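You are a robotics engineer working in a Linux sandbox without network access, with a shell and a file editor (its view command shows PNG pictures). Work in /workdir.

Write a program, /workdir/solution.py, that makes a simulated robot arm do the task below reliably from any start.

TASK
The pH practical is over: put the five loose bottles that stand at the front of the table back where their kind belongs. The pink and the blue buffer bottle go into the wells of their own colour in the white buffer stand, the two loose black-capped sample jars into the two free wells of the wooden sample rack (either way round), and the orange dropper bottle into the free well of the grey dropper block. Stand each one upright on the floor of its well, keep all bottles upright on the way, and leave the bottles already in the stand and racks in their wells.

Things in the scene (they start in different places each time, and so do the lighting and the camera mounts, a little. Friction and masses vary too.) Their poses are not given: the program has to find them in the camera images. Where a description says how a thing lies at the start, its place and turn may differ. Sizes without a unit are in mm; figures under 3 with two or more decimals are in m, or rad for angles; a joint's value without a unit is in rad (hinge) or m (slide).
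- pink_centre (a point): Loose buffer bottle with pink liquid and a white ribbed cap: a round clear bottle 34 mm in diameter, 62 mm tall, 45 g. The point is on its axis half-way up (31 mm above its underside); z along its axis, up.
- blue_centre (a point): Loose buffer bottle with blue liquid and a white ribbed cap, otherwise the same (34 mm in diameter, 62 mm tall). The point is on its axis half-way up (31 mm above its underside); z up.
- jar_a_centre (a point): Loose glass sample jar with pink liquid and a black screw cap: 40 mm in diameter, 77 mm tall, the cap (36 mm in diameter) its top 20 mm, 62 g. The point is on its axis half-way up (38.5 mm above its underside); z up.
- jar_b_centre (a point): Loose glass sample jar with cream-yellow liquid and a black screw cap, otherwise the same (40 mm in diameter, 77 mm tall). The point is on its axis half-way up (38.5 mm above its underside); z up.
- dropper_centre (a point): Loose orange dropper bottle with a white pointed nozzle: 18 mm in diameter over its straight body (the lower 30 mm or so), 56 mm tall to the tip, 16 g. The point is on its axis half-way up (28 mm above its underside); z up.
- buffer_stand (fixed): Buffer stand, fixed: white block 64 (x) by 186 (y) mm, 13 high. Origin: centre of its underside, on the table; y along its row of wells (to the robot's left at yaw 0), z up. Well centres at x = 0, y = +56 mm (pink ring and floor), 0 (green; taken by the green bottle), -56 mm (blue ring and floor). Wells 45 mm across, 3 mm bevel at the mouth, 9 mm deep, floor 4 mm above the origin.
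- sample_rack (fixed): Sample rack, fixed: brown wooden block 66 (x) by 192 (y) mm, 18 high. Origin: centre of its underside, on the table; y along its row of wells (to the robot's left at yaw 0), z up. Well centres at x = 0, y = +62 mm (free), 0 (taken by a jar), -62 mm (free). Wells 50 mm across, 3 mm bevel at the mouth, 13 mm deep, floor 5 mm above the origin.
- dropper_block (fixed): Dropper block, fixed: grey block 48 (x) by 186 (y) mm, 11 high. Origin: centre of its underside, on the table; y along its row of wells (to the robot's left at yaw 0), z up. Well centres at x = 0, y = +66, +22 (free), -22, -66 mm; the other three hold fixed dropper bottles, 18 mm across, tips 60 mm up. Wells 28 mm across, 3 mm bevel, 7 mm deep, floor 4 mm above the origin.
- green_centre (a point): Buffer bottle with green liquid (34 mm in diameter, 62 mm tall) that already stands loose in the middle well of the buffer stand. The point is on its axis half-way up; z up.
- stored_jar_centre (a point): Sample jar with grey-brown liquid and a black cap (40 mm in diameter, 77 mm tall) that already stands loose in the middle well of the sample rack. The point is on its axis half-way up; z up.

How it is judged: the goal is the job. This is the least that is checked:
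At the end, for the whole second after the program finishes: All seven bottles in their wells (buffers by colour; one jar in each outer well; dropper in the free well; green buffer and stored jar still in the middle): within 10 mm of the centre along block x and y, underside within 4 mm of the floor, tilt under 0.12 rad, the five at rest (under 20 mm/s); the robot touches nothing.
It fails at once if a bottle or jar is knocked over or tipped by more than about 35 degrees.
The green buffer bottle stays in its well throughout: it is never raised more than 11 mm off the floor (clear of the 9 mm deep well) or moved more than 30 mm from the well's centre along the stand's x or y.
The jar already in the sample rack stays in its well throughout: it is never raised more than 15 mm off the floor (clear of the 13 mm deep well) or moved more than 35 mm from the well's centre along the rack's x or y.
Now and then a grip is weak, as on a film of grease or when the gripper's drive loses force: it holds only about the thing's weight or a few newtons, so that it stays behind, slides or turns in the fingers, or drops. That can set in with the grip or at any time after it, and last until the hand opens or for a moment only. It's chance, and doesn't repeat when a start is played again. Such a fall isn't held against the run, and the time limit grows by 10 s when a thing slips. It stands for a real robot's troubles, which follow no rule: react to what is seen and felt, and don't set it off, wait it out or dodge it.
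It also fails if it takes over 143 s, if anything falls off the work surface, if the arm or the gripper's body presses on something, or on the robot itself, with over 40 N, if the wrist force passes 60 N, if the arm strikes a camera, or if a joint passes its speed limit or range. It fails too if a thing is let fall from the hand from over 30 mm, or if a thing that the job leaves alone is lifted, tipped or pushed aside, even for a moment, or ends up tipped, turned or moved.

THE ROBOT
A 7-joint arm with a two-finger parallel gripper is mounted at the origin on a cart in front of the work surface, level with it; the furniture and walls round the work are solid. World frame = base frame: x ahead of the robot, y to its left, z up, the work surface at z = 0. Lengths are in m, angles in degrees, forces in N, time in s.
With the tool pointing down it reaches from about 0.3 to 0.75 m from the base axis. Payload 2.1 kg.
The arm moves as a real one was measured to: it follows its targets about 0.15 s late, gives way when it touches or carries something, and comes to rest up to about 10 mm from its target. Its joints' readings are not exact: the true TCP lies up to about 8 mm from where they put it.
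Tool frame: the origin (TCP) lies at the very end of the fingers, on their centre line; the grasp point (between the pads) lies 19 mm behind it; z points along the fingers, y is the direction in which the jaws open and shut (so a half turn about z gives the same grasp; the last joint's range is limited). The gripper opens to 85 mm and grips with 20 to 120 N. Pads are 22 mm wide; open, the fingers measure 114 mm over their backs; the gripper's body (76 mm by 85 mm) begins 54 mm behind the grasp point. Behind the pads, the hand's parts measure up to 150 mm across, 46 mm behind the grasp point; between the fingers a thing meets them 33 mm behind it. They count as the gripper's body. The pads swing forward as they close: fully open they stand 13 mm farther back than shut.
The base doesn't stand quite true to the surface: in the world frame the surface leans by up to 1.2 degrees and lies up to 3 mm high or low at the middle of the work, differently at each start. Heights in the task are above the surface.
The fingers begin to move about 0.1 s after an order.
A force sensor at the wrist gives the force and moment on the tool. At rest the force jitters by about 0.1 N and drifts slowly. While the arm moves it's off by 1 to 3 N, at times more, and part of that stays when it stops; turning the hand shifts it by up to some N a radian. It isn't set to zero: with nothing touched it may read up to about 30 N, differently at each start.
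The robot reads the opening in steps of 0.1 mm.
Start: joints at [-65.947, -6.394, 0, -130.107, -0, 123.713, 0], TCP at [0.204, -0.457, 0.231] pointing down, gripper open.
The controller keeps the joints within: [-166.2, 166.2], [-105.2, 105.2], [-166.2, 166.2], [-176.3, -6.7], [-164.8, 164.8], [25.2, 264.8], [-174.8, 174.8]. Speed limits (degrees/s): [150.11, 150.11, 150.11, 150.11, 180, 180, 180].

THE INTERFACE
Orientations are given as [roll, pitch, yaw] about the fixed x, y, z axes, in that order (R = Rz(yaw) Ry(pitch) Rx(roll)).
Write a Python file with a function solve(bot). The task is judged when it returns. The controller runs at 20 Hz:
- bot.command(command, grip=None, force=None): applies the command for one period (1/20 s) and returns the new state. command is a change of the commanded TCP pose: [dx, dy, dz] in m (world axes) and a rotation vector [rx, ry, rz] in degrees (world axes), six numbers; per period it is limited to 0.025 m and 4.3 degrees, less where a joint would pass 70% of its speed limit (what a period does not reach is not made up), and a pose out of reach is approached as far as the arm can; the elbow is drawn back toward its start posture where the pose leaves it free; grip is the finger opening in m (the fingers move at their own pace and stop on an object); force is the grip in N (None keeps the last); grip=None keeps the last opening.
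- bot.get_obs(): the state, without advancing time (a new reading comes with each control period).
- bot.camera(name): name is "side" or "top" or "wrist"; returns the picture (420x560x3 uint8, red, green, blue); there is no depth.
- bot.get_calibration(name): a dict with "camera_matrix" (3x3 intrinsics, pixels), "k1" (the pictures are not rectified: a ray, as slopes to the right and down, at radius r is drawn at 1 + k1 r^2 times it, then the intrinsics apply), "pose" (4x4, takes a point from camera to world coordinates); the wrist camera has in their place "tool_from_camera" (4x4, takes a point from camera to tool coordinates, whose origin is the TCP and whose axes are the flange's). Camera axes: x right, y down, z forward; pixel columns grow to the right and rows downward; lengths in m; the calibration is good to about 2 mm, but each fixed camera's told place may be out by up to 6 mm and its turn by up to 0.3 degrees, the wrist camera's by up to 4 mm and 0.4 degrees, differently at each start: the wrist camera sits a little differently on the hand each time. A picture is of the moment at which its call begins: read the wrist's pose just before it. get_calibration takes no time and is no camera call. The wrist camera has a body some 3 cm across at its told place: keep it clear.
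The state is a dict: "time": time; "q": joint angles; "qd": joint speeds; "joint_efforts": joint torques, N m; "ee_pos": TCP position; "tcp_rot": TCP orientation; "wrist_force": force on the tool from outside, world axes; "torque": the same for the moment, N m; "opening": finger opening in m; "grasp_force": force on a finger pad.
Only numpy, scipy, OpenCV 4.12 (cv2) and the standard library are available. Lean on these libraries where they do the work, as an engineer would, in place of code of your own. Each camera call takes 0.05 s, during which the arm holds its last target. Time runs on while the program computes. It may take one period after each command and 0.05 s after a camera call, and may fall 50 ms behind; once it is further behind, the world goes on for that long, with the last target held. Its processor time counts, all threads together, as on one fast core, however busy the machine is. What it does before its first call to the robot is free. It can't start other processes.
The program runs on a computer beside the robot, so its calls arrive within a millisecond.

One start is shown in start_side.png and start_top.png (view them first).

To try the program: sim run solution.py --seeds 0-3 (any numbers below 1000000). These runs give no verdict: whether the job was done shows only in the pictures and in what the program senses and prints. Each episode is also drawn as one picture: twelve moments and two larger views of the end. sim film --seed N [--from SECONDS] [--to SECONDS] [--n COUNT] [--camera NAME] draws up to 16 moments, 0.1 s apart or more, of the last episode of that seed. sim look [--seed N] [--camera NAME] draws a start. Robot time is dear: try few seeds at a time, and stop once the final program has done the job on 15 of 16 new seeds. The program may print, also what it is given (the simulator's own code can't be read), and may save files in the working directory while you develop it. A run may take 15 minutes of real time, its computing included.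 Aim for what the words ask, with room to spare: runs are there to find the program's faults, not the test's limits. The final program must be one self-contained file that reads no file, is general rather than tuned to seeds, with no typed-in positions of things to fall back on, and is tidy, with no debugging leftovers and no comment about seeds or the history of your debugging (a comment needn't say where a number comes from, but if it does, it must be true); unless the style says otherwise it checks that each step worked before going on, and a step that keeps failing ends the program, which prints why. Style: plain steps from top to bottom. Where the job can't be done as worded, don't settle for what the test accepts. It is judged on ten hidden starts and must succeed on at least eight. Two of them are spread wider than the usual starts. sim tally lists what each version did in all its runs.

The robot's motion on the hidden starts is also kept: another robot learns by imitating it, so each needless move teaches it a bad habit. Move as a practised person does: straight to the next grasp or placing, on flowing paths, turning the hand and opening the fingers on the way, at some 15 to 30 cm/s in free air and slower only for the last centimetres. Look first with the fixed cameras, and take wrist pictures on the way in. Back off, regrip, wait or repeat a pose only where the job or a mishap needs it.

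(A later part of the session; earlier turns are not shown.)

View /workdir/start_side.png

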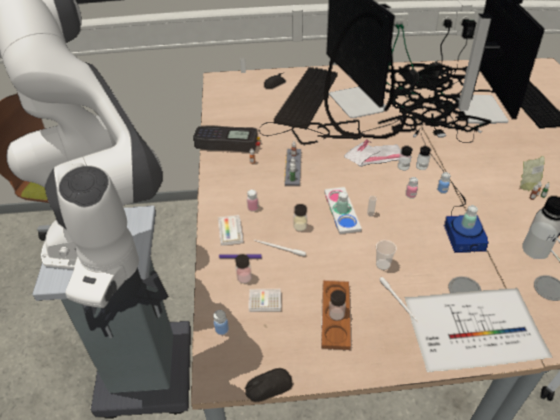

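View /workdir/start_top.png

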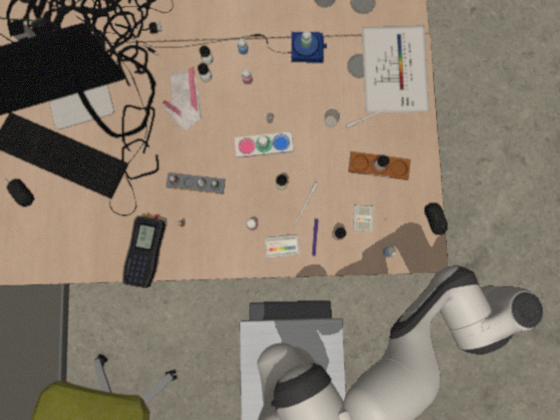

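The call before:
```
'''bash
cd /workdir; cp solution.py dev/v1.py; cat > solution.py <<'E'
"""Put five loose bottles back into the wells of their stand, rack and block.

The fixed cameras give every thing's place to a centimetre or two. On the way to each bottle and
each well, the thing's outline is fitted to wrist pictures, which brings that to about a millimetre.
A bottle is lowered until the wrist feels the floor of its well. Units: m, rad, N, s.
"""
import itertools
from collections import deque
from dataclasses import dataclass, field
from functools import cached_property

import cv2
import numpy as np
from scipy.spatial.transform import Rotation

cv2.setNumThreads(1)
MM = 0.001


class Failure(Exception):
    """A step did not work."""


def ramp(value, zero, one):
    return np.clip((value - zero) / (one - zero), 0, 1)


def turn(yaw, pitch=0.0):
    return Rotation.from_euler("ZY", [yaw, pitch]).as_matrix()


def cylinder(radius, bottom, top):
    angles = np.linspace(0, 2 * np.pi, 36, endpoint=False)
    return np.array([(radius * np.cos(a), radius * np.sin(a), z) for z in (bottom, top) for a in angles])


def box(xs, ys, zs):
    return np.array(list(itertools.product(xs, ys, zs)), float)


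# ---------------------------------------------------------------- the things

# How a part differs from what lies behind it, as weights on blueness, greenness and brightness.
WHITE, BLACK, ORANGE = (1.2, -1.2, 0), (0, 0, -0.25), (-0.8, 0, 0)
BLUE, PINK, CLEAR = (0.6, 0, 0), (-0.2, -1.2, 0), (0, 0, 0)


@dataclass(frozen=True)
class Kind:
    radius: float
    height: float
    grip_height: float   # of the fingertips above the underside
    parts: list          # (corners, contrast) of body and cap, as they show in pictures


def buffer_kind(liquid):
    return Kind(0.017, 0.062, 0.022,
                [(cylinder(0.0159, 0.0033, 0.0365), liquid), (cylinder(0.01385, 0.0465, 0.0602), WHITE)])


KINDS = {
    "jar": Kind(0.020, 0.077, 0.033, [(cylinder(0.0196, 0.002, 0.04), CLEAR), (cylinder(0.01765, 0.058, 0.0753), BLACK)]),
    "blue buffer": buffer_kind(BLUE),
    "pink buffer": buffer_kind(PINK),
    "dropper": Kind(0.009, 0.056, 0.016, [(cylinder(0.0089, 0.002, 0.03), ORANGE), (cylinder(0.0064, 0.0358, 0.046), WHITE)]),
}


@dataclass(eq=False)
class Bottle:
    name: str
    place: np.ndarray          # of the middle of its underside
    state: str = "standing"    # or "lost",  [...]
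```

```bash
cd /workdir; sim run dev/grab.py --seeds 100-159 > /tmp/o.txt; python3 - <<'E'
import re,os
for s,h in re.findall(r'seed (\d+):.*?printed:\s+(\d+)',open('/tmp/o.txt').read(),re.S):
    os.rename(f'/workdir/dev/data/start_{h}.pk',f'/workdir/dev/data/s{s}.pk')
E
cat > dev/t10.py <<'E'
import sys; sys.path.insert(0,'/workdir')
from solution import *
from common import load
from multiprocessing import Pool
class B:
    def __init__(s,d): s.d=d
    def camera(s,n): return s.d[n]
    def get_obs(s): return s.d['obs']
    def get_calibration(s,n): return s.d['cal_'+n]
def f(s):
    b=B(load(s));WristCamera(b).find_mount();S=Scene(b);top=S.first_top;sc=bottle_scores(top,Plan(b,'side'),S.clutter);o=[]
    im=cv2.resize(b.d['top'],None,fx=1.5,fy=1.5);P=lambda p:tuple(int(v) for v in top.view.project(np.array(p))*1.5+.5)
    for h in S.holders: cv2.polylines(im,[np.array([P(h.place+turn(h.yaw)@(np.array(h.size)*[a/2,c/2,1])) for a,c in((1,1),(1,-1),(-1,-1),(-1,1))])],True,(0,255,0))
    worst=9
    for i,(t,col) in enumerate(zip(S.bottles,((255,255,0),(255,255,0),(0,0,255),(255,0,255),(255,0,0)))):
        m=sc[t.name]*S.loose_ground;a=(m*~away_from([t.place],.002)).max();r=(m*away_from([x.place for x in S.bottles[:max(i+1,2)]],.04)).max()
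        o.append('%.2f/%.2f'%(a,r));worst=min(worst,a/(r+.05));cv2.circle(im,P(t.place+[0,0,.055]),12,col)
    im=im[150:440,190:690].copy();cv2.putText(im,str(s),(5,20),0,.7,(0,0,255),2)
    return s,worst,o,im
r=Pool(4).map(f,[*range(24),*range(100,160)]);r.sort(key=lambda e:e[1])
for e in r[:20]: print(e[0],'%.1f'%e[1],*e[2])
for k in range(3):
    ims=[e[3] for e in r[28*k:28*k+28]];cv2.imwrite(f'/tmp/a{k}.png',np.vstack([np.hstack(ims[i:i+4]) for i in range(0,28,4)])[...,::-1])
E
cd dev; OMP_NUM_THREADS=1 python3 t10.py
```

View /tmp/a0.png

```text
pink buffer 37 36 med [91.8 -1.8 -0.2  3.4 -2.1] min [66.7 -4.3 -0.5  1.3 -3.4] max [100.   -1.1   0.1   4.5   0. ]
pink buffer 37 22 med [72.1 -4.5 -0.3  8.5 -0.1] min [ 68.7 -11.6  -0.9   4.8  -2.5] max [82.5 -3.1 -0.1 16.9  7.4]
   full [70.5 65.6 67.2 72.  74.6 68.5 69.3 76.7] empty [ 0.  39.6  0.  44.4  0.  47.3  0.   0. ]
blue buffer 32 31 med [90.7 -1.5 -0.2  2.1 -2.3] min [74.4 -3.3 -0.4  0.4 -3.8] max [100.    0.1   0.    3.1   0.2]
blue buffer 32 16 med [70.9 -3.5 -0.4  6.4 -0.3] min [66.1 -5.7 -1.9  0.  -1.6] max [91.7 -1.5 -0.2 12.6  2.9]
   full [77.7 79.2 78.  78.6 76.9 75.8 64.6 83.7] empty [50.  34.8 48.2  0.   0.   0.   0.   0. ]
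jar 70 68 med [84.3  1.   0.1  0.3 -1.4] min [65.9 -1.7 -0.3 -1.2 -4.3] max [96.7  4.6  0.5  4.4  0.3]
jar 70 15 med [73.7 -1.5 -0.   4.5  2.9] min [68.4 -4.  -0.4  0.9 -1.6] max [96.5  0.4  0.4  7.8  5.8]
   full [93.  86.6 94.8 96.8 89.  97.4 95.4 91.8 79.5 93.5 96.1 28.6 93.5 72.1 76.7] empty [ 0.  38.9  0.  44.1  0.  34.3 32.8 51.2  0.   0.   0.  47.3  0.   0.   0. ]
dropper 28 21 med [83.9 -0.3 -0.  -1.4  1.2] min [74.2 -2.8 -0.4 -7.4 -2.5] max [87.1  2.3  0.1  3.8  3.1]
dropper 28 4 med [80.4 -3.4 -0.3  8.1 -0.6] min [76.9 -5.  -0.5  3.6 -4.4] max [80.8 -2.5 -0.1  9.3  1.1]
   full [76.5 76.2 83.5 88.8 83.8 75.  79. ] empty [ 0.   0.  41.4  0.   0.   0.   0. ]
```

```text
154 0.9 0.86/0.16 0.75/0.16 0.91/0.04 0.94/0.02 0.35/0.32
147 1.0 0.95/0.14 0.94/0.14 0.75/0.06 1.00/0.16 0.71/0.68
102 1.0 0.60/0.19 0.53/0.19 0.79/0.02 0.59/0.20 0.35/0.31
113 1.0 0.67/0.23 0.62/0.23 1.00/0.08 1.00/0.20 0.40/0.35
5 1.0 0.93/0.22 0.92/0.22 1.00/0.08 1.00/0.96 0.92/0.31
23 1.0 0.89/0.27 0.81/0.27 1.00/0.15 0.91/0.83 0.75/0.12
142 1.1 0.67/0.13 0.63/0.13 0.64/0.13 1.00/0.09 0.31/0.23
18 1.1 0.94/0.17 0.89/0.17 1.00/0.11 0.96/0.81 0.84/0.20
124 1.2 0.94/0.27 0.93/0.27 0.32/0.11 0.99/0.80 0.60/0.34
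103 1.2 0.97/0.26 0.93/0.26 1.00/0.21 1.00/0.67 0.48/0.36
111 1.2 0.97/0.17 0.87/0.17 1.00/0.19 0.90/0.69 0.46/0.34
22 1.2 0.86/0.12 0.85/0.12 0.47/0.08 1.00/0.13 0.70/0.52
2 1.3 0.94/0.21 0.87/0.21 1.00/0.07 0.97/0.72 0.65/0.18
0 1.3 0.93/0.25 0.86/0.25 1.00/0.07 0.93/0.68 0.89/0.34
12 1.3 0.98/0.28 0.92/0.28 1.00/0.18 1.00/0.72 0.74/0.31
150 1.3 0.98/0.25 0.91/0.25 1.00/0.05 0.99/0.71 0.54/0.10
105 1.3 0.96/0.32 0.95/0.32 1.00/0.16 1.00/0.70 0.81/0.19
101 1.3 0.98/0.27 0.94/0.27 1.00/0.20 1.00/0.70 0.89/0.15
117 1.4 0.93/0.12 0.81/0.12 0.91/0.03 0.94/0.20 0.51/0.33
107 1.4 0.97/0.25 0.89/0.25 1.00/0.24 1.00/0.68 0.97/0.27
```

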